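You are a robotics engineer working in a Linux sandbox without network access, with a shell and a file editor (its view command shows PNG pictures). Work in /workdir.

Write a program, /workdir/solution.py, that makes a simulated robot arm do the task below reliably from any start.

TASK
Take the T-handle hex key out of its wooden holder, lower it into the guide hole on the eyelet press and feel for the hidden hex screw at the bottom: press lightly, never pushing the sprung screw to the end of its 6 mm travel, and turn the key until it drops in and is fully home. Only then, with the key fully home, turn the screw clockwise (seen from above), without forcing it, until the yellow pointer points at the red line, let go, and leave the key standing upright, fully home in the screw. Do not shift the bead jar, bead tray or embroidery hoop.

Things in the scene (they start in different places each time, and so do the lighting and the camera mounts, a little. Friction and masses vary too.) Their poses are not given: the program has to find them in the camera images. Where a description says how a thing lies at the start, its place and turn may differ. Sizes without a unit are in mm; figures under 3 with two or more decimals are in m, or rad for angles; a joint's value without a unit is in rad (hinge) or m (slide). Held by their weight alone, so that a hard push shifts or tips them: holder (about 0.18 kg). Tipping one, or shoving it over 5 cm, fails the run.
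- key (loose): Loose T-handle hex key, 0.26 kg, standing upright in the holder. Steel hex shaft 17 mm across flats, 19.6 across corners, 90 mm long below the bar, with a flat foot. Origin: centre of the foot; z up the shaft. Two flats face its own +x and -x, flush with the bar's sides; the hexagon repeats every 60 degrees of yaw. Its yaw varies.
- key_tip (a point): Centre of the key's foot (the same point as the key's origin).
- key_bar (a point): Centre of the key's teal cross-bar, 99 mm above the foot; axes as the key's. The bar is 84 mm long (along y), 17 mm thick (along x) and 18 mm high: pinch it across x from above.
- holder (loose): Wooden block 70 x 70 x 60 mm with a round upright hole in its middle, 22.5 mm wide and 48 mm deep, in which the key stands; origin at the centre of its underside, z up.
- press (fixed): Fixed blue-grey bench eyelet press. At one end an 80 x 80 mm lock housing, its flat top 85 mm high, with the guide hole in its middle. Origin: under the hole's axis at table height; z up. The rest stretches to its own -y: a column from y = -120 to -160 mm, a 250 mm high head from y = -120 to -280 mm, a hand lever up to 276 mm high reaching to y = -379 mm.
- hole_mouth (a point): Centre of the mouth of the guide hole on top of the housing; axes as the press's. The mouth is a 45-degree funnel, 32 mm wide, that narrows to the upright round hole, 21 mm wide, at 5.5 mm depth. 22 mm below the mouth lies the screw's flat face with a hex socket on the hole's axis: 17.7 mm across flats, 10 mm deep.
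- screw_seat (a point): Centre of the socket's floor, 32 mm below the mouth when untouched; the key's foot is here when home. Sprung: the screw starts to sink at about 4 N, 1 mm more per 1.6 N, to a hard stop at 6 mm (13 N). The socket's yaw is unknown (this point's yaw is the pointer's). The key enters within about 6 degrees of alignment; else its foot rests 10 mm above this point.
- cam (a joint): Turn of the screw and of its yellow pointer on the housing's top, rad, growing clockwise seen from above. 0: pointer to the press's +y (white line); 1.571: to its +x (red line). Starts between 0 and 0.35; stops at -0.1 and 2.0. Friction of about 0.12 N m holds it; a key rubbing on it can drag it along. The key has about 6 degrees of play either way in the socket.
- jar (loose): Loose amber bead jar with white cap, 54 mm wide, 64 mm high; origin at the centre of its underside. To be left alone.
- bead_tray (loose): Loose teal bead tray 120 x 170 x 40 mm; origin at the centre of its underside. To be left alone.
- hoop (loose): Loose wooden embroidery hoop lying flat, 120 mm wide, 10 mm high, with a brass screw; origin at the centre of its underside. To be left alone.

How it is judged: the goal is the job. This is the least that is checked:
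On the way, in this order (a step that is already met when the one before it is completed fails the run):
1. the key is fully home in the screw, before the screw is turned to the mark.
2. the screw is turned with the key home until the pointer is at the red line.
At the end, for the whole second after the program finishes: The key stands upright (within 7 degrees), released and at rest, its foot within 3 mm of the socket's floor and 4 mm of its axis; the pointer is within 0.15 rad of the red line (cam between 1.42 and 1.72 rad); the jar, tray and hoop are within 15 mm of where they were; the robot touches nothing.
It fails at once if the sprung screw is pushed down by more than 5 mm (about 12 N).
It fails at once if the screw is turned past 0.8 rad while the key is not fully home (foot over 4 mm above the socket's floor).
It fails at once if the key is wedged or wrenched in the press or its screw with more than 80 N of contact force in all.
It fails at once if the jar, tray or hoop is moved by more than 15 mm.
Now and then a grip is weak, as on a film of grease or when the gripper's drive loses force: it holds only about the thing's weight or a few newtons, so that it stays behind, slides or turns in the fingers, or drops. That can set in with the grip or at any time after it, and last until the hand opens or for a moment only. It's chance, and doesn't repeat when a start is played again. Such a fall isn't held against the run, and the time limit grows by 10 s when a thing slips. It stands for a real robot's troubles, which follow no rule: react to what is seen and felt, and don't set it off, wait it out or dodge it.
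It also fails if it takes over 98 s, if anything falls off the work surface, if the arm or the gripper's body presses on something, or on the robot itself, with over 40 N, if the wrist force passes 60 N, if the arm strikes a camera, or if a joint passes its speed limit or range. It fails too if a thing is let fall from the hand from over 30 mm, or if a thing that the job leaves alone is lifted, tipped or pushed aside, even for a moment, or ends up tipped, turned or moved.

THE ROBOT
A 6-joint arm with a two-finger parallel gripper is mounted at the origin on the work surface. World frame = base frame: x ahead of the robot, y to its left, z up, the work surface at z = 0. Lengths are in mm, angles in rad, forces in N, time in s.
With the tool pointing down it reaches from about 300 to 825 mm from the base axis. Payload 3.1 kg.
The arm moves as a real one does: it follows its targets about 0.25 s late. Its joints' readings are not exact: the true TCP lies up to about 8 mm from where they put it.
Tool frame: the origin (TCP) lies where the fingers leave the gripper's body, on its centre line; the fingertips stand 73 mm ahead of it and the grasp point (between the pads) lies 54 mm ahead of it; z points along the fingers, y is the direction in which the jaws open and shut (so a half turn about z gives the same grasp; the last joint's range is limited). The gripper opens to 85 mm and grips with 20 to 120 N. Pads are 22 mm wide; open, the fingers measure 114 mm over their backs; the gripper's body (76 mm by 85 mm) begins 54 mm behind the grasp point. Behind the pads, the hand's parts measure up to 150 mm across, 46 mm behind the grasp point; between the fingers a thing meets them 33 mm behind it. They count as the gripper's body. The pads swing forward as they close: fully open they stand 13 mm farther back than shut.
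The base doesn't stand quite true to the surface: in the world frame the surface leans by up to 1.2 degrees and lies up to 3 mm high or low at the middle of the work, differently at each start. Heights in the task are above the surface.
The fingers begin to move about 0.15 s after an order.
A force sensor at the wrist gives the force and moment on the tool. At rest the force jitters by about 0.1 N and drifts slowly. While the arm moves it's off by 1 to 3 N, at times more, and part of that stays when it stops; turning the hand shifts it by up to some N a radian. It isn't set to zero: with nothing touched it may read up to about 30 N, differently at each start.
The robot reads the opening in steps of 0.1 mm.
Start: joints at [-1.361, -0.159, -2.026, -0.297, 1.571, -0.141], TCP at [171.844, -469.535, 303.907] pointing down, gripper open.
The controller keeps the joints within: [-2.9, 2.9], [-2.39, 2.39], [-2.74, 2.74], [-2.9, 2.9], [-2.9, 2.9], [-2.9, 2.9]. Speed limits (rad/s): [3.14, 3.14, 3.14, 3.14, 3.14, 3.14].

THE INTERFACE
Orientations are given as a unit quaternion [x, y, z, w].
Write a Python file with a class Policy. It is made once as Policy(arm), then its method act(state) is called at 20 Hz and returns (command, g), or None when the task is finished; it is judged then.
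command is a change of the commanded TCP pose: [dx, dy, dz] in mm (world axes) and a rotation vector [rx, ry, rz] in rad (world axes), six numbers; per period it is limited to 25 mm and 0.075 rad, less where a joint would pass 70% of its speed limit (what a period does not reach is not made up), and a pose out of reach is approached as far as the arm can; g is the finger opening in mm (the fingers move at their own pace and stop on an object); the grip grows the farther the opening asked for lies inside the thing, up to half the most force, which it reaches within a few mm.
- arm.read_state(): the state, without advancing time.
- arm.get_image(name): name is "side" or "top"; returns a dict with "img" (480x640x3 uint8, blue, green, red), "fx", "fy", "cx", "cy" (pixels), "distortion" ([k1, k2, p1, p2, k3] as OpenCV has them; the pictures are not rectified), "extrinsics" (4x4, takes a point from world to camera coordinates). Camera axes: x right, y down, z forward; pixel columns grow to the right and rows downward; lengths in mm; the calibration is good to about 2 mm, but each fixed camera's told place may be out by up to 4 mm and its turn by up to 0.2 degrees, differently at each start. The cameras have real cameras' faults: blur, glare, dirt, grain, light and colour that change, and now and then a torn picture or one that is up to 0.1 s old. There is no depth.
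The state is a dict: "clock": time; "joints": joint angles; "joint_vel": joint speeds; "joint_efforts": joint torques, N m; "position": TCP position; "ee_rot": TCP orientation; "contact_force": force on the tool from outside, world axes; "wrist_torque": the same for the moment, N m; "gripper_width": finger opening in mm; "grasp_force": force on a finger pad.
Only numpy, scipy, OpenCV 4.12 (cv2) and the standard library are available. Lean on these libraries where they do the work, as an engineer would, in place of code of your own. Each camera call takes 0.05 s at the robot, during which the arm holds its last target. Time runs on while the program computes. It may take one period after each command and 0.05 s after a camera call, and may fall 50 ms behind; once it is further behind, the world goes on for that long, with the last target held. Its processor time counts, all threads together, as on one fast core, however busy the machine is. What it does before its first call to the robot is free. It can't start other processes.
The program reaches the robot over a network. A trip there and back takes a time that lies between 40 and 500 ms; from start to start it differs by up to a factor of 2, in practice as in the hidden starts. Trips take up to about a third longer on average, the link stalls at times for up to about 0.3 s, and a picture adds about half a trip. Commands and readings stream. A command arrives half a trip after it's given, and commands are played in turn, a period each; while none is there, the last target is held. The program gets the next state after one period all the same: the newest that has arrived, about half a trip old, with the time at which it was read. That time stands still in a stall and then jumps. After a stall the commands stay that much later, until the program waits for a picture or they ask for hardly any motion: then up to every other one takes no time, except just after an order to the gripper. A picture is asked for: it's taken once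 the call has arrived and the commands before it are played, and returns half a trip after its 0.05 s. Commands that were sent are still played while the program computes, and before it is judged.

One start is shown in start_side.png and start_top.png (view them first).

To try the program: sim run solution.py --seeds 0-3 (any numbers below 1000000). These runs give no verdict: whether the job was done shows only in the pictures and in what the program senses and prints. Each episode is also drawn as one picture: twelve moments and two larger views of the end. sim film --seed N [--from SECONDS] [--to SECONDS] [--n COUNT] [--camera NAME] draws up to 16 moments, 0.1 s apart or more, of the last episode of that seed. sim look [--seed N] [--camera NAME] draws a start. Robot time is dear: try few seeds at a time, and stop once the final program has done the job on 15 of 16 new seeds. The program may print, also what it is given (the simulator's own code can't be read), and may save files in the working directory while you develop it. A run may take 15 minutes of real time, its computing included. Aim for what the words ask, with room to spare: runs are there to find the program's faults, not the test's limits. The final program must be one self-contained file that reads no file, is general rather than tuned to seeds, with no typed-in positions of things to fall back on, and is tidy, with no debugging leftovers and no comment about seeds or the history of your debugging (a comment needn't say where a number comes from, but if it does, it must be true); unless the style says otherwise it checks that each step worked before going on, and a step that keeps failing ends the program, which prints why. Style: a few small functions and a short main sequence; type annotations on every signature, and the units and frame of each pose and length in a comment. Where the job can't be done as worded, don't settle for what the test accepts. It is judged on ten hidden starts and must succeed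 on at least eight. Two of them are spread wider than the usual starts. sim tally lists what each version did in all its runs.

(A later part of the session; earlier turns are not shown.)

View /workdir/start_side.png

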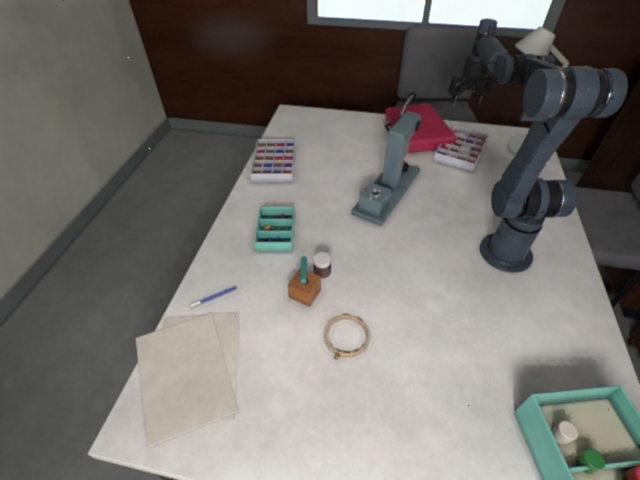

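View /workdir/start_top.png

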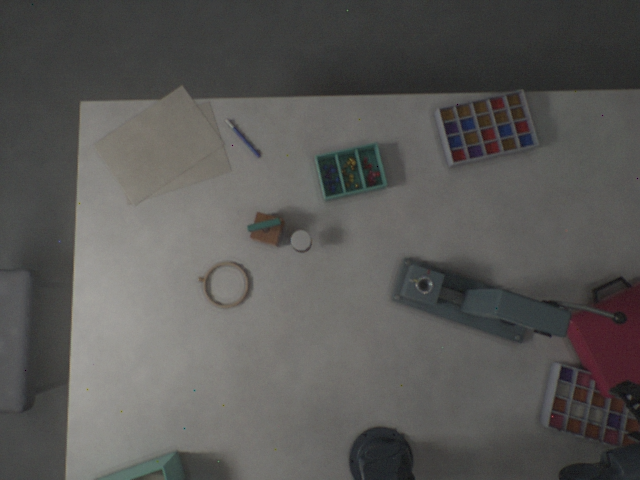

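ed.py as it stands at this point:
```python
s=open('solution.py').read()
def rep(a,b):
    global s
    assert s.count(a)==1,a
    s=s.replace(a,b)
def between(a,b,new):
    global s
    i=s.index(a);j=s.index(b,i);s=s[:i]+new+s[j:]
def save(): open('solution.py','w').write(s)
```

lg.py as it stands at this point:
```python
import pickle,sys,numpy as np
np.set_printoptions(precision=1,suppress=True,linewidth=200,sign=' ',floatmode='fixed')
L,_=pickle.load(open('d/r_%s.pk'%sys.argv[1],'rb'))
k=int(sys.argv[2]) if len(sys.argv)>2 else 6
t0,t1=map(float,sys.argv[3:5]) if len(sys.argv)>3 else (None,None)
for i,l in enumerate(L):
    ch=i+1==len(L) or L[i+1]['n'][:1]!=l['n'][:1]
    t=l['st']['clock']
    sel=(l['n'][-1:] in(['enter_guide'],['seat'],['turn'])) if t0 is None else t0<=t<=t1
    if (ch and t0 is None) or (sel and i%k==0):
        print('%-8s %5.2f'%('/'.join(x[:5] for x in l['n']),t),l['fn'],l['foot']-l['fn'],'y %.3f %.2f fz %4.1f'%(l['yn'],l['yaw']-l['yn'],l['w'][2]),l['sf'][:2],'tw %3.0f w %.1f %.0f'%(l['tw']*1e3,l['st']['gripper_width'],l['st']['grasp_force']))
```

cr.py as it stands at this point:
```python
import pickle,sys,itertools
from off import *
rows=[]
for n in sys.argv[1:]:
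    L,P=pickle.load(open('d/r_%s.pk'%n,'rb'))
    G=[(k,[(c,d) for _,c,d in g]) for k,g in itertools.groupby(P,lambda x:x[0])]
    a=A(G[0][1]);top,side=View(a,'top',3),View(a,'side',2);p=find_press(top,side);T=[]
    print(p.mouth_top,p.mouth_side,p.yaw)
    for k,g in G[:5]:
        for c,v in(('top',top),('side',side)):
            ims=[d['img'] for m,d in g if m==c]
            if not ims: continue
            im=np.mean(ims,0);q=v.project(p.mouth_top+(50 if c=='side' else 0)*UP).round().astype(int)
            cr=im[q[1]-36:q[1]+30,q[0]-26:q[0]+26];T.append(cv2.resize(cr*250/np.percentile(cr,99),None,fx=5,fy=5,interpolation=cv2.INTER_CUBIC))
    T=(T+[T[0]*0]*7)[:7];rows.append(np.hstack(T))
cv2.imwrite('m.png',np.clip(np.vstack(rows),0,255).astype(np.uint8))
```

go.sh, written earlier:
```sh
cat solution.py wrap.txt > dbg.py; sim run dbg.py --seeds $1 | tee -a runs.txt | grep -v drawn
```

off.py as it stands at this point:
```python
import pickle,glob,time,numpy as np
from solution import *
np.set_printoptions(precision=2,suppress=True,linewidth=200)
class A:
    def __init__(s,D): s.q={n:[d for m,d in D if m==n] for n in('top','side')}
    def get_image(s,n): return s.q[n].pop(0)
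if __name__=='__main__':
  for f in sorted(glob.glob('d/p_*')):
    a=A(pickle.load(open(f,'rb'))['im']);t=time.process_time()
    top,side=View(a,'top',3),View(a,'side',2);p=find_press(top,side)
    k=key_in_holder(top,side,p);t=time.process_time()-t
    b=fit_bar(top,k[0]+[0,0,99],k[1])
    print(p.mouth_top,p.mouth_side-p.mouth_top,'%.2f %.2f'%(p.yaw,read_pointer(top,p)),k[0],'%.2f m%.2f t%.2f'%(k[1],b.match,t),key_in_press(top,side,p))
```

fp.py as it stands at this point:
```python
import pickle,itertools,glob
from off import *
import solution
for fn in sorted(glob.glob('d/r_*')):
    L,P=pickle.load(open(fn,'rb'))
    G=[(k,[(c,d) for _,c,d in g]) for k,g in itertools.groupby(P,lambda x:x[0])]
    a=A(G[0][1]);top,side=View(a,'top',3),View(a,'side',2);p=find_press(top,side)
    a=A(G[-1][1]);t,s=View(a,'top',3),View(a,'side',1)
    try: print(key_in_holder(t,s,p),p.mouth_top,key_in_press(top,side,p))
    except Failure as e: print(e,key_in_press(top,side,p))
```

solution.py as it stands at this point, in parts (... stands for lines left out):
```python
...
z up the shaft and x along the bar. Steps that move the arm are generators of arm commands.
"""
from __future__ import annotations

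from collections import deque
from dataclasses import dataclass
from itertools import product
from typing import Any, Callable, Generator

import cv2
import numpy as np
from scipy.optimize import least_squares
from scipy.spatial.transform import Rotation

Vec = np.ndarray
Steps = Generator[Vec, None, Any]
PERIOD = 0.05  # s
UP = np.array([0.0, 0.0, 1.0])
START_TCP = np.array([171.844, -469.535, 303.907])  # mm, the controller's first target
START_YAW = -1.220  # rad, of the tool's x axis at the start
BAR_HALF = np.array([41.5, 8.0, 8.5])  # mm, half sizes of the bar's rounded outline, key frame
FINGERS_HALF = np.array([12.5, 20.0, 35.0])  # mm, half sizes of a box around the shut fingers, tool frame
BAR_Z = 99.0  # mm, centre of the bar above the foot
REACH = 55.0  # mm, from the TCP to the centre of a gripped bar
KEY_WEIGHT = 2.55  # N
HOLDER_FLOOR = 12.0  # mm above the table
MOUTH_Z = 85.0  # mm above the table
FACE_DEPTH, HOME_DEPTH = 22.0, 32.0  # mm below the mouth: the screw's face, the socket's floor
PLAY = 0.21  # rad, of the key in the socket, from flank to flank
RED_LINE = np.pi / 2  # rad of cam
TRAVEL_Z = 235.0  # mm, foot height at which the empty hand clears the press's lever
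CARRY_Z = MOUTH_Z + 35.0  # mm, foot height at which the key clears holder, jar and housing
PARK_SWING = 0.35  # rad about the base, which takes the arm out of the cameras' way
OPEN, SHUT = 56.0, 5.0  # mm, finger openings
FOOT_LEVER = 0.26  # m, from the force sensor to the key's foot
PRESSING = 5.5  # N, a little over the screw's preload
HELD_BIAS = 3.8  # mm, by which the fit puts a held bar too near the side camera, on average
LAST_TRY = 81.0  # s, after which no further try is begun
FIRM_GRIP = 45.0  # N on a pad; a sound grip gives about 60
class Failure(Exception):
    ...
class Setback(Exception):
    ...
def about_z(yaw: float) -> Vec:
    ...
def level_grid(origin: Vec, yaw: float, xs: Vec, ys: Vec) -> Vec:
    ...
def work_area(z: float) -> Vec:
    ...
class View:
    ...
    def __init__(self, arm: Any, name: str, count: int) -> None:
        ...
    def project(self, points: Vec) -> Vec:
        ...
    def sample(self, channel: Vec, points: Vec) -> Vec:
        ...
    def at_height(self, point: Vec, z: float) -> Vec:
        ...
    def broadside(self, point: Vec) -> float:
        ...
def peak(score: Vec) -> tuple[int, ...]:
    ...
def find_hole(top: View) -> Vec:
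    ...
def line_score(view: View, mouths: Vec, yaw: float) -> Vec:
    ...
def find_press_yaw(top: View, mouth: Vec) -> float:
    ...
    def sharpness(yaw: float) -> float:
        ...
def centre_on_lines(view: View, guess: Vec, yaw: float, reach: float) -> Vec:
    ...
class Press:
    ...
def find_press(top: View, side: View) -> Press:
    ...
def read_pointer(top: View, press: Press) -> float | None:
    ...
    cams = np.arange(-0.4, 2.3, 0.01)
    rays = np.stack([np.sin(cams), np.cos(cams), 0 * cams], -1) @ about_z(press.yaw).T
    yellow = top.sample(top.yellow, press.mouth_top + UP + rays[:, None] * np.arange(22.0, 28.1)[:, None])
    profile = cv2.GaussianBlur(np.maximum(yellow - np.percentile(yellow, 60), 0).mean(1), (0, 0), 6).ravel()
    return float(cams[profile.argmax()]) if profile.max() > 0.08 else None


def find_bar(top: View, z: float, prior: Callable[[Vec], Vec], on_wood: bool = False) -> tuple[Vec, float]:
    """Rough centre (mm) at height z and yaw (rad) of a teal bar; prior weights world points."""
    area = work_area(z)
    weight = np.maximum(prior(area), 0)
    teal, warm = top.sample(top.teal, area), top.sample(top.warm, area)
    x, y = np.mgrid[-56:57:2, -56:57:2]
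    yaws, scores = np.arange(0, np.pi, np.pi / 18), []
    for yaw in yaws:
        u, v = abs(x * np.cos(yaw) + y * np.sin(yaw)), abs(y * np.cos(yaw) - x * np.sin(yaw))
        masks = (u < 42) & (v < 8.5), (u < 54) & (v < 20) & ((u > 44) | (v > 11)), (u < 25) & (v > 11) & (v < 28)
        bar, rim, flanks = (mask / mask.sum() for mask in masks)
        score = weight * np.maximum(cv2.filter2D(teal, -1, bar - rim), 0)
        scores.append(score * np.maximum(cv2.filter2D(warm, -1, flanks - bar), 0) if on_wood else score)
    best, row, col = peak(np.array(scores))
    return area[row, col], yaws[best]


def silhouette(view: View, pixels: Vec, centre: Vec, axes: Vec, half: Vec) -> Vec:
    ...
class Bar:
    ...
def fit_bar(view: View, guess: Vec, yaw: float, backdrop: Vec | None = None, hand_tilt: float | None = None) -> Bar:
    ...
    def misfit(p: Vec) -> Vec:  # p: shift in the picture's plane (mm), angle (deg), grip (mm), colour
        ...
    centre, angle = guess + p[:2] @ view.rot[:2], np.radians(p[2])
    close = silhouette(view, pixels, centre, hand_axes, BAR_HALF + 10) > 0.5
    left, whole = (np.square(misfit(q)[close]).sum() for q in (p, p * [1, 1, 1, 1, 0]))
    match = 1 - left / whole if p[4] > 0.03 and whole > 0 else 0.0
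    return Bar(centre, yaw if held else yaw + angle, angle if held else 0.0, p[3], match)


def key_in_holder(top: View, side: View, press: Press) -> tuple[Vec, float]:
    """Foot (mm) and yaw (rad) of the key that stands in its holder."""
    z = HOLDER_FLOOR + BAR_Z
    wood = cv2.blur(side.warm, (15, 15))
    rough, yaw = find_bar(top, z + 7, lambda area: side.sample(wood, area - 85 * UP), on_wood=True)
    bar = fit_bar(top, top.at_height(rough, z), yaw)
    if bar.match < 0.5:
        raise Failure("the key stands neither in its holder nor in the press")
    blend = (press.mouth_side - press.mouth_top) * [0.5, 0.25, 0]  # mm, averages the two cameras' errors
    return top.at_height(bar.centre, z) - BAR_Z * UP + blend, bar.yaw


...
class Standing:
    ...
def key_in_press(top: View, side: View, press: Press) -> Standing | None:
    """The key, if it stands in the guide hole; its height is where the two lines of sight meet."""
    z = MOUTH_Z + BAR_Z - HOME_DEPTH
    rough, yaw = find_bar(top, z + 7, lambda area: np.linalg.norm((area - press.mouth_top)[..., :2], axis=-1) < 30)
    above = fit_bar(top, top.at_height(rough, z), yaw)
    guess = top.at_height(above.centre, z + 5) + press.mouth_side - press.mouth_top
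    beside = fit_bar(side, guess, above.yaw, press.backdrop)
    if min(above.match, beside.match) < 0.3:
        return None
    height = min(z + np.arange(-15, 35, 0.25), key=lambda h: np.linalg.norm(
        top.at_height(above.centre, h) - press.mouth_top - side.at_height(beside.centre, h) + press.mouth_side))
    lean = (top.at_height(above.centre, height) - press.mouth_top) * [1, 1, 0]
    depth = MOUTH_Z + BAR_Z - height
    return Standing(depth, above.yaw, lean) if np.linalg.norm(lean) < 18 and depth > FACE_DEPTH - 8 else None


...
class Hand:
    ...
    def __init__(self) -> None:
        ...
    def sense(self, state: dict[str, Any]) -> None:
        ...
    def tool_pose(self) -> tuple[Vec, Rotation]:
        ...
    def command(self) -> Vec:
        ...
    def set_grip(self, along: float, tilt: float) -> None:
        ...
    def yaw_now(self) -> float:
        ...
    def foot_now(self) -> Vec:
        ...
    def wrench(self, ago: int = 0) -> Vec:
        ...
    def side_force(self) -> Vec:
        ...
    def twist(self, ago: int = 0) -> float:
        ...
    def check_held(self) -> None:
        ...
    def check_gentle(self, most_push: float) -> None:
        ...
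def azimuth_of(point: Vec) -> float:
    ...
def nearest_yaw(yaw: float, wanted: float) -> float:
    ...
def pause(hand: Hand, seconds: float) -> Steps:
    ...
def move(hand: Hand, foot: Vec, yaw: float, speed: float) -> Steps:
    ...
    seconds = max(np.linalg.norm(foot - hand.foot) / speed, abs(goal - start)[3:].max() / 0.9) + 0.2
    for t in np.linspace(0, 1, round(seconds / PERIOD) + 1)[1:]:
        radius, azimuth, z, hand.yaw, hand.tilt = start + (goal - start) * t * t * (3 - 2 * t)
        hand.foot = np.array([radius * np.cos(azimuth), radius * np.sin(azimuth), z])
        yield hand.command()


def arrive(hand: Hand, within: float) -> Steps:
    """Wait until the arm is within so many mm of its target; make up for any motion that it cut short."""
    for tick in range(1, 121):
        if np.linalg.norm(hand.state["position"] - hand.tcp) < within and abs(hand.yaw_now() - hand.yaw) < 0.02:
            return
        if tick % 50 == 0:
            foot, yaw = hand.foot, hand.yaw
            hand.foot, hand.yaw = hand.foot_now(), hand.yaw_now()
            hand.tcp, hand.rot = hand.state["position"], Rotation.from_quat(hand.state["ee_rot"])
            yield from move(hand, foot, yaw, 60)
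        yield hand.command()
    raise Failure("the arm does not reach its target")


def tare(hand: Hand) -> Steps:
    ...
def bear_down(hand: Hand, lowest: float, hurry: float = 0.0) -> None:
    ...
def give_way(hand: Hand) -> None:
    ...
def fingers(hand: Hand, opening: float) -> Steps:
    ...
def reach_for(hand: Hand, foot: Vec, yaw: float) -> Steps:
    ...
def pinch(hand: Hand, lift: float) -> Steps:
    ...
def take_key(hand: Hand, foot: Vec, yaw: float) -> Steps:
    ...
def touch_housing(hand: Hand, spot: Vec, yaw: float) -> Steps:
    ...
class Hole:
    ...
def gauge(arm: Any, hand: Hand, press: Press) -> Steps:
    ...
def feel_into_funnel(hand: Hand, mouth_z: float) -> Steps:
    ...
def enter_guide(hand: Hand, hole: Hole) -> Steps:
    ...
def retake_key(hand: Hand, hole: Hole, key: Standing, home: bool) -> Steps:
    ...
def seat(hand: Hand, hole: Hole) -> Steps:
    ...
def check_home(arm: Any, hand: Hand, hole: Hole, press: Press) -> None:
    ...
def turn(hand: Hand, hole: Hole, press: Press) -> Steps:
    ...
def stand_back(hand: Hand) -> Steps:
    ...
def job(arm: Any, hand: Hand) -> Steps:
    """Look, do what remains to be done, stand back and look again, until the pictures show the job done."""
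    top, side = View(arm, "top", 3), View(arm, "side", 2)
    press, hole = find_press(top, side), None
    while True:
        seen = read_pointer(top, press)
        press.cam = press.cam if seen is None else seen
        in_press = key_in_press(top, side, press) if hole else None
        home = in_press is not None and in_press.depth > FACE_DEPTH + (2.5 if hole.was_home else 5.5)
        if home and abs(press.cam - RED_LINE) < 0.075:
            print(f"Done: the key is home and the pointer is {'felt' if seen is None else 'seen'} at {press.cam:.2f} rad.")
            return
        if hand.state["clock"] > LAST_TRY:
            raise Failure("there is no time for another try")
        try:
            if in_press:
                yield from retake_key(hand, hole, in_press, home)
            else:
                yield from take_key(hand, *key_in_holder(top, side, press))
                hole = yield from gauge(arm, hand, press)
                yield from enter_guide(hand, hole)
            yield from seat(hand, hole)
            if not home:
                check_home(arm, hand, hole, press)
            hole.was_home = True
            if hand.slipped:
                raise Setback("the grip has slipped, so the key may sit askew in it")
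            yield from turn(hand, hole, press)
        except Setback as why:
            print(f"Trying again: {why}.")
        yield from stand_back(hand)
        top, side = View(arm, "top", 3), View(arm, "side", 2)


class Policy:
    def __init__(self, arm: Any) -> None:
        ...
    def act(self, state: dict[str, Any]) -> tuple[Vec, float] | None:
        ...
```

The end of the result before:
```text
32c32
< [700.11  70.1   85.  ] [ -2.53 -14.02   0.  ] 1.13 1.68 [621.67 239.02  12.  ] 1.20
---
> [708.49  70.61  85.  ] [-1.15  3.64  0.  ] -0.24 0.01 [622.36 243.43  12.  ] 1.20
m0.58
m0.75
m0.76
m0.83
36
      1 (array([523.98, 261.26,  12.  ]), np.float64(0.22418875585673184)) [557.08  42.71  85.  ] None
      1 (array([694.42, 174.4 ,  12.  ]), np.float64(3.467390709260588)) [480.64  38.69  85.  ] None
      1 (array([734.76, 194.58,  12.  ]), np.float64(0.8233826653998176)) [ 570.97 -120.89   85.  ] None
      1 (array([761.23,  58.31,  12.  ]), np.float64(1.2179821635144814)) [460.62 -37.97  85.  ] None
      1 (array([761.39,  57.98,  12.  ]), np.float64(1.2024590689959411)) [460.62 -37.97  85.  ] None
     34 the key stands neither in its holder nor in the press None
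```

```bash
cd /workdir; python3 - <<'E'
from ed import *
between("def key_in_holder(","    bar = fit_bar(top, top.at_height(rough, z), yaw)\n    if bar.match < 0.5",'''def within(area: Vec, point: Vec, radius: float) -> Vec:
    """Which world points of area lie within radius (mm) of the upright through point (mm)."""
    return np.linalg.norm((area - point)[..., :2], axis=-1) < radius


def key_in_holder(top: View, side: View, press: Press, last: Vec | None) -> tuple[Vec, float]:
    """Foot (mm) and yaw (rad) of the key that stands in its holder; last is where it stood before (mm)."""
    z = HOLDER_FLOOR + BAR_Z
    area = work_area(z + 7)
    wood_below = np.maximum(side.sample(cv2.blur(side.warm, (15, 15)), area - 85 * UP), 0)
    rough, yaw = find_bar(top, area, wood_below if last is None else within(area, last, 30), on_wood=True)
''')
between("def find_bar(","    teal, warm = top.sample",'''def find_bar(top: View, area: Vec, weight: Vec, on_wood: bool) -> tuple[Vec, float]:
    """Rough centre (mm) and yaw (rad) of a teal bar among the weighted world points of area."""
''')
rep("    rough, yaw = find_bar(top, z + 7, lambda area: np.linalg.norm((area - press.mouth_top)[..., :2], axis=-1) < 30)\n",
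"    area = work_area(z + 7)\n    rough, yaw = find_bar(top, area, within(area, press.mouth_top, 30), on_wood=False)\n")
rep("Any, Callable, Generator","Any, Generator")
rep("def arrive(hand: Hand, within: float) -> Steps:\n    \"\"\"Wait until the arm is within so many mm of its target;","def arrive(hand: Hand, tolerance: float) -> Steps:\n    \"\"\"Wait until the arm is within tolerance (mm) of its target;")
rep("hand.tcp) < within and","hand.tcp) < tolerance and")
rep("press, hole = find_press(top, side), None","press, hole, foot = find_press(top, side), None, None")
rep("                yield from take_key(hand, *key_in_holder(top, side, press))\n","                foot, yaw = key_in_holder(top, side, press, foot)\n                yield from take_key(hand, foot, yaw)\n")
rep("if bar.match < 0.5:\n        raise Failure(\"the key stands","if bar.match < 0.35:\n        raise Failure(\"the key stands")
rep("    turn_x","    turn_x") if 0 else None
save()
E
sed -i 's/key_in_holder(top,side,p)/key_in_holder(top,side,p,None)/' off.py; sed -i 's/key_in_holder(t,s,p)/key_in_holder(t,s,p,key_in_holder(top,side,p,None)[0])/' fp.py
python3 off.py | sed 's/ t[0-9].*//' | diff - <(sed 's/ t[0-9].*//' after.txt); python3 fp.py | sort | uniq -c; bash go.sh 117-120 | grep -v "printed"
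```

```text
      1 (array([523.98, 261.26,  12.  ]), np.float64(0.22418875585673184)) [557.08  42.71  85.  ] None
      1 (array([771.81,  87.71,  12.  ]), np.float64(1.2194823136977209)) [460.62 -37.97  85.  ] None
     37 the key stands neither in its holder nor in the press None
seed 117: ran (48.64 s, 0.53 s of it while the program computed)
  peaks (forces smoothed over 0.04 s; joint_speed as a share of its limit): {'wrist_N': 8.63, 'joint_speed': 0.47}
     fit [-0.2 -3.3 -0.1] yaw 1.345 tilt 0.0 grip 0.0 match 0.95
     fit [-0.7 -0.2  0.1] yaw 0.125 tilt -0.2 grip 0.3 match 0.94
     fit [-1.4  1.3 -1.4] yaw -0.277 tilt 5.5 grip 8.7 match 0.81
     fit [ 0.4 -0.3  0.1] yaw 1.556 tilt 0.0 grip 0.0 match 0.93
     fit [ 0.4  3.1 -2.7] yaw 1.534 tilt 0.0 grip 0.0 match 0.94
    Done: the key is home and the pointer is seen at 1.53 rad.
    max fz 9.2 side 8.9 tw 0.09 q6 2.10
    seat 27.4-37.2 swing 0.96
    turn dz -1.0 0.7 fz 6.4
    log 17953964391
seed 118: ran (87.23 s, 1.27 s of it while the program computed)
  peaks (forces smoothed over 0.04 s; joint_speed as a share of its limit): {'wrist_N': 8.32, 'joint_speed': 0.33}
     fit [ 1.7 -0.2  0.2] yaw 2.608 tilt 0.0 grip 0.0 match 0.95
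     fit [-6.3 -3.   1.6] yaw 0.294 tilt 0.1 grip 6.2 match 0.93
    Trying again: the key slides in the fingers.
     fit [-0.1  0.6 -0. ] yaw 2.969 tilt 0.0 grip 0.0 match 0.93
     fit [-0.7  3.3 -3.1] yaw 2.945 tilt 0.0 grip 0.0 match 0.95
     fit [0.4 0.7 0.1] yaw 1.450 tilt 0.0 grip -0.0 match 0.81
     fit [-0.4  3.4 -3.1] yaw 1.463 tilt 0.0 grip 0.0 match 0.91
    Trying again: the key turns too stiffly.
     fit [-0.3 -0.  -0. ] yaw 1.044 tilt 0.0 grip -5.2 match 0.85
     fit [-0.9  3.2 -3. ] yaw 1.037 tilt 0.0 grip 0.0 match 0.93
    Trying again: the key turns too stiffly.
     fit [-0.5  0.2 -0.1] yaw 1.029 tilt 0.0 grip 0.0 match 0.85
     fit [-0.3  3.1 -2.9] yaw 1.026 tilt 0.0 grip 0.0 match 0.92
    Trying again: the key turns too stiffly.
     fit [-0.4 -0.1 -0.1] yaw 1.052 tilt 0.0 grip 0.0 match 0.85
     fit [-0.7  3.3 -3.1] yaw 1.040 tilt 0.0 grip 0.0 match 0.93
    Stopped: there is no time for another try.
    max fz 8.7 side 6.9 tw 0.17 q6 2.40
    seat 23.4-80.0 swing 2.86
    turn dz -1.0 1.2 fz 7.2
    log 18021351395
seed 119: ran (55.67 s, 0.52 s of it while the program computed)
  peaks (forces smoothed over 0.04 s; joint_speed as a share of its limit): {'wrist_N': 8.33, 'joint_speed': 0.44}
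     fit [-0.3 -2.2 -0.1] yaw 1.201 tilt 0.0 grip -5.9 match 0.94
     fit [ 2.7  1.  -0.4] yaw 0.346 tilt 0.8 grip 1.5 match 0.91
     fit [ 0.8 -1.8  1.8] yaw -0.390 tilt -1.4 grip 19.4 match 0.60
     fit [0.4 0.6 0.1] yaw 1.177 tilt 0.0 grip -0.0 match 0.93
     fit [ 1.3  3.9 -3.3] yaw 1.108 tilt 0.0 grip 0.0 match 0.89
    Done: the key is home and the pointer is felt at 1.56 rad.
    max fz 8.7 side 7.1 tw 0.10 q6 2.21
    seat 26.7-44.2 swing 2.28
    turn dz -0.9 1.6 fz 8.2
    log 17965086133
seed 120: ran (56.1 s, 0.81 s of it while the program computed)
  peaks (forces smoothed over 0.04 s; joint_speed as a share of its limit): {'wrist_N': 12.77, 'joint_speed': 0.28}
     fit [ 0.1  0.9 -0. ] yaw 0.942 tilt 0.0 grip 0.0 match 0.93
     fit [ 3.6 -3.4  3.9] yaw 0.071 tilt 0.1 grip -5.7 match 0.93
     fit [-0.6  1.1 -1.1] yaw 0.237 tilt -0.2 grip -5.3 match 0.94
     fit [-0.   0.6 -0. ] yaw 1.875 tilt 0.0 grip 0.0 match 0.91
     fit [-0.2  2.3 -2.2] yaw 1.883 tilt 0.0 grip 0.0 match 0.94
     fit [-0.3  0.5 -0.1] yaw 1.796 tilt 0.0 grip 0.0 match 0.92
     fit [ 0.4  1.9 -1.7] yaw 1.802 tilt 0.0 grip 0.0 match 0.94
    Done: the key is home and the pointer is seen at 1.56 rad.
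    max fz 7.4 side 7.6 tw 0.13 q6 0.96
    seat 26.8-48.6 swing 2.29
    turn dz -0.9 1.5 fz 7.2
    log 17973443544
4 run
```

```bash
cd /workdir; python3 lg.py 18021351395 6 24 34;python3 lg.py 18021351395 8 39 46;python3 lg.py 18021351395 8 54 60; python3 lg.py 17973443544 5 32 38;  cat > pt.py <<'E'
import pickle,sys,itertools
from off import *
for n in sys.argv[1:]:
    L,P=pickle.load(open('d/r_%s.pk'%n,'rb'))
    G=[(k,[(c,d) for _,c,d in g]) for k,g in itertools.groupby(P,lambda x:x[0])]
    a=A(G[0][1]);top,side=View(a,'top',3),View(a,'side',2);p=find_press(top,side)
    print([read_pointer(View(A(g),'top',3),p) for k,g in G if g[0][0]=='top'])
E
python3 pt.py 18021351395 17965086133 17973443544; python3 cr.py 18021351395 17965086133 17973443544
```

View /workdir/m.png

```text
seat     24.02 [693.0 -15.9  67.1] [ 0.2  0.5 -2.2] y 0.628 0.00 fz  0.0 [ 0.1 -0.3] tw  -0 w 15.9 62
seat     24.32 [693.0 -15.9  65.5] [ 0.2  0.5 -2.1] y 0.628 0.00 fz  0.3 [ 0.1 -0.3] tw -12 w 15.9 62
seat     24.62 [693.0 -15.9  63.9] [ 0.2  0.5 -2.2] y 0.628 0.00 fz  0.2 [ 0.1 -0.3] tw  -3 w 15.9 62
seat     24.92 [693.0 -15.9  62.7] [ 0.1  0.4 -2.2] y 0.628 0.00 fz  0.0 [ 0.1 -0.6] tw  -6 w 15.9 62
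seat     25.22 [693.2 -15.9  61.9] [-0.1  0.4 -2.0] y 0.628 0.00 fz  2.5 [-1.1 -0.8] tw   4 w 15.9 62
seat     25.52 [693.3 -15.9  61.0] [-0.2  0.4 -1.1] y 0.627 -0.01 fz  5.4 [-1.5 -0.7] tw  -1 w 15.9 62
seat     25.82 [693.2 -16.1  60.4] [-0.2  0.5 -0.7] y 0.623 -0.07 fz  5.9 [-0.8 -0.6] tw  -0 w 15.9 62
seat     26.12 [693.0 -16.1  60.0] [-0.0  0.5 -0.3] y 0.569 -0.08 fz  6.5 [-0.5 -0.8] tw   9 w 15.9 63
seat     26.42 [692.8 -16.2  59.7] [ 0.2  0.6  0.0] y 0.504 -0.09 fz  7.1 [-0.5 -0.9] tw  10 w 15.9 63
seat     26.72 [692.6 -16.2  59.4] [ 0.3  0.6  0.4] y 0.438 -0.08 fz  7.3 [-0.4 -0.9] tw   1 w 15.9 63
seat     27.02 [692.5 -16.3  59.2] [ 0.5  0.6  0.6] y 0.372 -0.08 fz  7.6 [-0.2 -1.0] tw  -3 w 15.9 63
seat     27.32 [692.3 -16.3  59.0] [ 0.6  0.6  0.7] y 0.306 -0.08 fz  7.7 [ 0.2 -1.0] tw -10 w 15.9 63
seat     27.61 [692.2 -16.3  58.9] [ 0.7  0.5  0.9] y 0.241 -0.09 fz  8.1 [ 0.2 -1.0] tw   5 w 15.9 63
seat     27.92 [692.1 -16.3  58.7] [ 0.8  0.5  1.0] y 0.174 -0.08 fz  8.3 [ 0.1 -1.1] tw   1 w 15.9 63
seat     28.22 [692.1 -16.2  58.6] [ 0.9  0.4  1.1] y 0.108 -0.09 fz  8.4 [-0.4 -1.1] tw   2 w 15.9 63
seat     28.52 [692.0 -16.0  58.6] [ 0.9  0.1  1.2] y 0.042 -0.09 fz  8.3 [-0.6 -1.0] tw   2 w 15.9 63
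seat     28.82 [692.0 -16.1  58.6] [ 0.9  0.2  1.2] y -0.024 -0.09 fz  8.6 [-0.6 -1.0] tw  -1 w 15.9 63
seat     29.12 [692.0 -16.2  58.5] [ 0.8  0.3  1.2] y -0.090 -0.09 fz  8.4 [-0.6 -1.1] tw -12 w 15.9 63
stand/finge 29.42 [691.7 -16.3  56.8] [ 1.1  0.3  3.0] y -0.156 -0.07 fz  4.3 [ 0.2 -1.1] tw -15 w 15.9 62
stand/finge 29.72 [691.7 -15.6  56.7] [ 1.2 -0.4  3.1] y -0.214 -0.02 fz  0.3 [ 3.6 -2.1] tw  16 w 21.8 0
stand/finge/pause 30.02 [692.7  -9.7  58.1] [ 0.1 -6.4  1.6] y -0.221 -0.01 fz  2.8 [-0.7 -0.2] tw   7 w 56.0 0
stand/move 30.32 [698.7 -16.8  58.4] [ 0.1 -0.6 19.6] y -0.229 -0.00 fz  2.6 [-0.7 -0.3] tw -14 w 56.0 0
stand/move 30.62 [698.7 -17.6  70.4] [  0.2   0.2  61.2] y -0.230 0.00 fz  2.5 [-0.7 -0.3] tw   7 w 56.0 0
stand/move 30.92 [699.4 -17.6 115.7] [-0.5  0.2 76.9] y -0.230 -0.00 fz  2.7 [-0.7 -0.3] tw  -4 w 56.0 0
stand/move 31.22 [699.8 -17.7 174.9] [-0.9  0.3 56.9] y -0.230 -0.00 fz  1.7 [-0.7 -0.3] tw   1 w 56.0 0
stand/move 31.51 [699.4 -17.6 220.2] [-13.2 -18.8  14.8] y -0.230 -0.03 fz  2.2 [-0.7 -0.3] tw   5 w 56.0 0
stand/move 31.82 [691.3 -30.1 237.9] [-61.0 -75.4  -2.9] y -0.250 -0.12 fz  3.0 [-0.6 -0.2] tw  -9 w 56.0 0
stand/move 32.12 [647.3 -87.1 238.1] [-89.8 -83.7  -3.1] y -0.343 -0.16 fz  3.7 [-0.7 -0.2] tw  -5 w 56.0 0
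stand/move 32.42 [ 579.3 -154.4  239.5] [-66.4 -46.3  -4.5] y -0.469 -0.11 fz  2.8 [-0.9 -0.3] tw -14 w 56.0 0
retak/reach/move 33.83 [ 511.7 -201.6  235.0] [ 0.1  0.2  0.0] y -0.580 -0.00 fz  2.8 [-1.1 -0.2] tw -16 w 56.0 0
seat     39.02 [691.9 -16.7  51.6] [-0.1  0.4 -1.4] y -0.173 0.00 fz  3.9 [-0.5  0.3] tw -11 w 15.9 62
turn     39.42 [691.8 -16.7  50.4] [-0.0  0.4 -0.5] y -0.173 -0.03 fz  5.4 [-0.0  0.3] tw  11 w 15.9 62
turn     39.82 [691.7 -16.6  50.1] [-0.0  0.4  0.6] y -0.206 -0.08 fz  6.5 [-0.1  0.5] tw  -4 w 15.9 62
turn     40.23 [691.7 -16.4  50.0] [-0.0  0.2  1.4] y -0.282 -0.08 fz  6.0 [-0.7  1.5] tw  45 w 15.9 62
turn     40.62 [691.4 -16.3  49.8] [ 0.4  0.2  1.7] y -0.364 -0.08 fz  6.5 [ 2.4  1.9] tw 118 w 15.9 62
turn     41.02 [691.3 -16.2  49.7] [ 0.9  0.4  1.8] y -0.443 -0.08 fz  6.4 [ 4.4  2.2] tw  -7 w 15.9 62
turn     41.42 [691.3 -16.2  49.8] [ 1.3  0.6  1.7] y -0.538 -0.14 fz  7.2 [ 5.0  2.6] tw   2 w 15.9 62
turn     41.83 [691.6 -16.1  50.2] [ 1.5  0.8  1.3] y -0.688 -0.15 fz  6.2 [ 3.7  3.2] tw -15 w 15.9 62
turn     42.23 [691.8 -16.1  50.5] [ 1.6  1.1  0.9] y -0.848 -0.15 fz  5.8 [ 3.1  3.7] tw -24 w 15.9 62
turn     42.62 [692.0 -16.0  50.9] [ 1.7  1.5  0.6] y -1.008 -0.15 fz  5.3 [ 2.6  4.2] tw -15 w 15.9 62
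turn     43.02 [692.2 -16.0  51.1] [ 1.8  1.9  0.3] y -1.169 -0.15 fz  4.7 [ 2.4  4.7] tw  -8 w 15.9 62
turn     43.42 [692.4 -15.6  51.4] [ 1.9  2.0  0.1] y -1.329 -0.15 fz  3.7 [ 2.1  3.8] tw -20 w 15.9 62
turn     43.83 [692.6 -15.4  51.7] [ 1.9  2.2 -0.2] y -1.489 -0.15 fz  3.7 [ 2.1  3.4] tw  -6 w 15.9 62
turn     44.23 [692.7 -15.2  51.8] [ 2.0  2.3 -0.3] y -1.650 -0.15 fz  2.6 [ 2.9  3.1] tw  -0 w 15.9 62
turn     44.62 [692.8 -15.1  51.8] [ 2.3  2.5 -0.4] y -1.804 -0.04 fz  0.9 [ 3.8  2.9] tw -12 w 15.9 61
stand/finge 45.02 [694.1 -14.1  51.1] [ 1.1  1.6  0.4] y -1.842 -0.00 fz  4.5 [-4.4  1.3] tw -32 w 15.9 62
stand/finge/pause 45.42 [694.8 -13.0  51.2] [ 0.4  0.5  0.3] y -1.843 0.00 fz  2.3 [-0.8  1.1] tw -112 w 56.0 0
stand/move 45.82 [694.8 -12.7  51.2] [  0.3   0.2  18.1] y -1.843 0.00 fz  2.5 [-0.8  1.0] tw  10 w 56.0 0
retak/pinch/finge/pause 54.08 [691.8 -17.0  51.8] [-0.0  0.3 -0.3] y -1.692 0.00 fz  2.5 [ 2.4 -0.1] tw -18 w 15.9 62
seat     54.48 [691.9 -17.0  51.8] [ 0.0  0.4 -1.8] y -1.692 0.00 fz  2.1 [ 2.0 -0.1] tw  -6 w 15.9 61
seat     54.88 [692.0 -17.1  50.7] [-0.0  0.4 -1.2] y -1.692 0.00 fz  4.9 [ 1.1 -0.0] tw  12 w 15.9 62
turn     55.28 [692.0 -17.1  50.0] [ 0.0  0.4  0.1] y -1.693 -0.07 fz  6.0 [ 1.4 -0.1] tw  -8 w 15.9 62
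turn     55.68 [692.0 -17.0  50.0] [ 0.1  0.3  0.9] y -1.760 -0.08 fz  6.1 [ 1.5  0.0] tw  30 w 15.9 62
turn     56.08 [691.9 -17.0  50.0] [ 0.4  0.3  1.5] y -1.827 -0.09 fz  6.0 [ 3.4  0.2] tw  57 w 15.9 62
turn     56.48 [691.7 -17.0  49.8] [ 1.2  0.3  1.6] y -1.905 -0.10 fz  6.6 [ 6.4  0.0] tw  74 w 15.9 62
turn     56.88 [691.7 -16.9  49.9] [ 1.9  0.3  1.6] y -1.985 -0.12 fz  6.6 [ 6.9  0.1] tw  -3 w 15.9 62
turn     57.28 [692.2 -16.9  50.4] [ 2.0  0.3  1.1] y -2.079 -0.18 fz  6.1 [ 3.6  0.8] tw  -8 w 15.9 62
turn     57.68 [692.6 -16.9  49.9] [ 1.9  0.4  1.6] y -2.229 -0.19 fz  5.9 [ 1.5  1.6] tw  -0 w 15.9 62
stand/finge 58.08 [692.7 -16.8  49.7] [ 1.8  0.4  1.7] y -2.387 -0.13 fz  6.6 [ 0.7  2.1] tw 378 w 15.9 62
stand/finge 58.48 [692.5 -17.6  48.2] [ 2.0  1.2  3.2] y -2.510 -0.01 fz  2.1 [ 0.3  0.6] tw -362 w 37.9 0
stand/move 58.88 [693.9 -17.4  50.4] [ 0.6  1.0  7.8] y -2.522 0.00 fz  2.3 [ 0.3  0.7] tw -394 w 56.0 0
stand/move 59.28 [694.2 -16.8  59.4] [  0.3   0.4  62.8] y -2.521 0.00 fz  0.9 [ 0.3  0.6] tw  -4 w 56.0 0
stand/move 59.67 [695.5 -16.8 124.4] [-1.0  0.4 77.8] y -2.521 -0.00 fz  2.8 [ 0.4  0.6] tw   2 w 56.0 0
seat     32.18 [ 492.6 -195.6   60.5] [ 0.6  1.3 -0.1] y 0.153 0.09 fz  6.4 [ 1.5 -0.3] tw -32 w 15.7 60
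seat     32.43 [ 492.5 -195.6   60.3] [ 0.8  1.2  0.0] y 0.179 0.10 fz  6.5 [ 1.7 -0.4] tw -28 w 15.7 60
seat     32.68 [ 492.6 -195.2   60.1] [ 0.8  0.8  0.2] y 0.229 -0.01 fz  6.7 [ 2.3 -1.3] tw  -2 w 15.7 60
seat     32.93 [ 492.6 -194.9   59.9] [ 1.0  0.4  0.4] y 0.265 -0.10 fz  7.1 [ 3.1 -1.9] tw  17 w 15.7 60
seat     33.18 [ 492.6 -194.9   59.5] [ 1.2  0.3 -1.1] y 0.237 -0.11 fz  5.3 [ 3.5 -2.1] tw  61 w 15.7 60
seat     33.43 [ 492.5 -195.0   58.9] [ 1.6  0.2 -2.0] y 0.185 0.06 fz  0.9 [ 4.3 -2.5] tw 104 w 15.7 59
seat     33.67 [ 492.9 -195.2   58.0] [ 1.4  0.2 -1.9] y 0.147 0.10 fz  1.4 [ 2.7 -2.0] tw  58 w 15.7 60
seat     33.93 [ 493.6 -195.1   57.1] [ 0.7  0.2 -1.2] y 0.218 0.03 fz  4.8 [-0.9 -0.3] tw -37 w 15.7 60
turn     34.50 [ 494.3 -195.1   56.1] [-0.1  0.2  0.0] y 0.247 -0.03 fz  6.8 [-4.5  0.9] tw -125 w 15.7 61
turn     34.76 [ 494.3 -195.2   56.1] [-0.5  0.3  0.5] y 0.233 -0.07 fz  6.9 [-4.7  1.0] tw   0 w 15.7 61
turn     35.00 [ 494.4 -195.4   56.1] [-0.9  0.6  1.0] y 0.190 -0.07 fz  7.1 [-4.9  1.2] tw 119 w 15.7 61
turn     35.25 [ 494.4 -195.6   56.1] [-1.3  0.9  1.5] y 0.141 -0.07 fz  7.0 [-5.0  1.2] tw  35 w 15.7 61
turn     35.50 [ 493.8 -195.7   56.7] [-0.9  1.0  1.2] y 0.091 -0.07 fz  6.1 [-4.1  0.2] tw  50 w 15.7 60
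turn     35.75 [ 493.0 -195.6   57.8] [-0.3  0.9  0.1] y 0.040 -0.07 fz  4.3 [-2.1 -1.7] tw  42 w 15.7 60
turn     36.00 [ 492.6 -195.7   58.0] [ 0.1  0.8 -0.1] y -0.007 -0.08 fz  3.0 [-0.8 -2.8] tw  84 w 15.7 60
turn     36.25 [ 492.3 -195.8   58.0] [ 0.3  0.7 -0.1] y -0.060 -0.09 fz  3.2 [-0.1 -3.2] tw  82 w 15.7 60
turn     36.50 [ 492.2 -196.1   58.0] [ 0.4  0.8 -0.1] y -0.120 -0.13 fz  3.1 [-0.2 -2.9] tw  -3 w 15.7 60
turn     36.75 [ 492.0 -196.5   57.9] [ 0.6  1.1 -0.0] y -0.210 -0.14 fz  3.8 [-0.6 -2.2] tw  -5 w 15.7 60
turn     37.00 [ 491.8 -196.9   57.8] [ 0.7  1.4  0.1] y -0.309 -0.14 fz  4.1 [-1.2 -1.9] tw   9 w 15.7 60
turn     37.25 [ 491.7 -197.2   57.7] [ 0.8  1.6  0.2] y -0.409 -0.14 fz  4.5 [-2.0 -1.9] tw   2 w 15.7 60
turn     37.50 [ 491.5 -197.3   57.7] [ 0.8  1.6  0.2] y -0.509 -0.14 fz  3.7 [-3.0 -2.0] tw  -3 w 15.7 60
turn     37.76 [ 491.2 -197.5   57.6] [ 0.8  1.7  0.3] y -0.613 -0.14 fz  4.5 [-3.9 -2.0] tw  18 w 15.7 60
turn     38.00 [ 490.9 -197.7   57.5] [ 0.9  1.7  0.4] y -0.710 -0.14 fz  4.9 [-4.2 -2.2] tw   4 w 15.7 60
[0.02000000000000035, 0.02000000000000035, 0.04000000000000037, None, None, None]
[0.010000000000000342, None]
[0.17000000000000048, 1.4700000000000015, 1.5600000000000018]
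[693.83 -22.01  85.  ] [695.84 -22.18  85.  ] -0.20943951023931956
[708.49  70.61  85.  ] [707.33  74.24  85.  ] -0.24434609527920614
[ 487.76 -202.54   85.  ] [ 490.42 -201.51   85.  ] 0.10471975511965978
```

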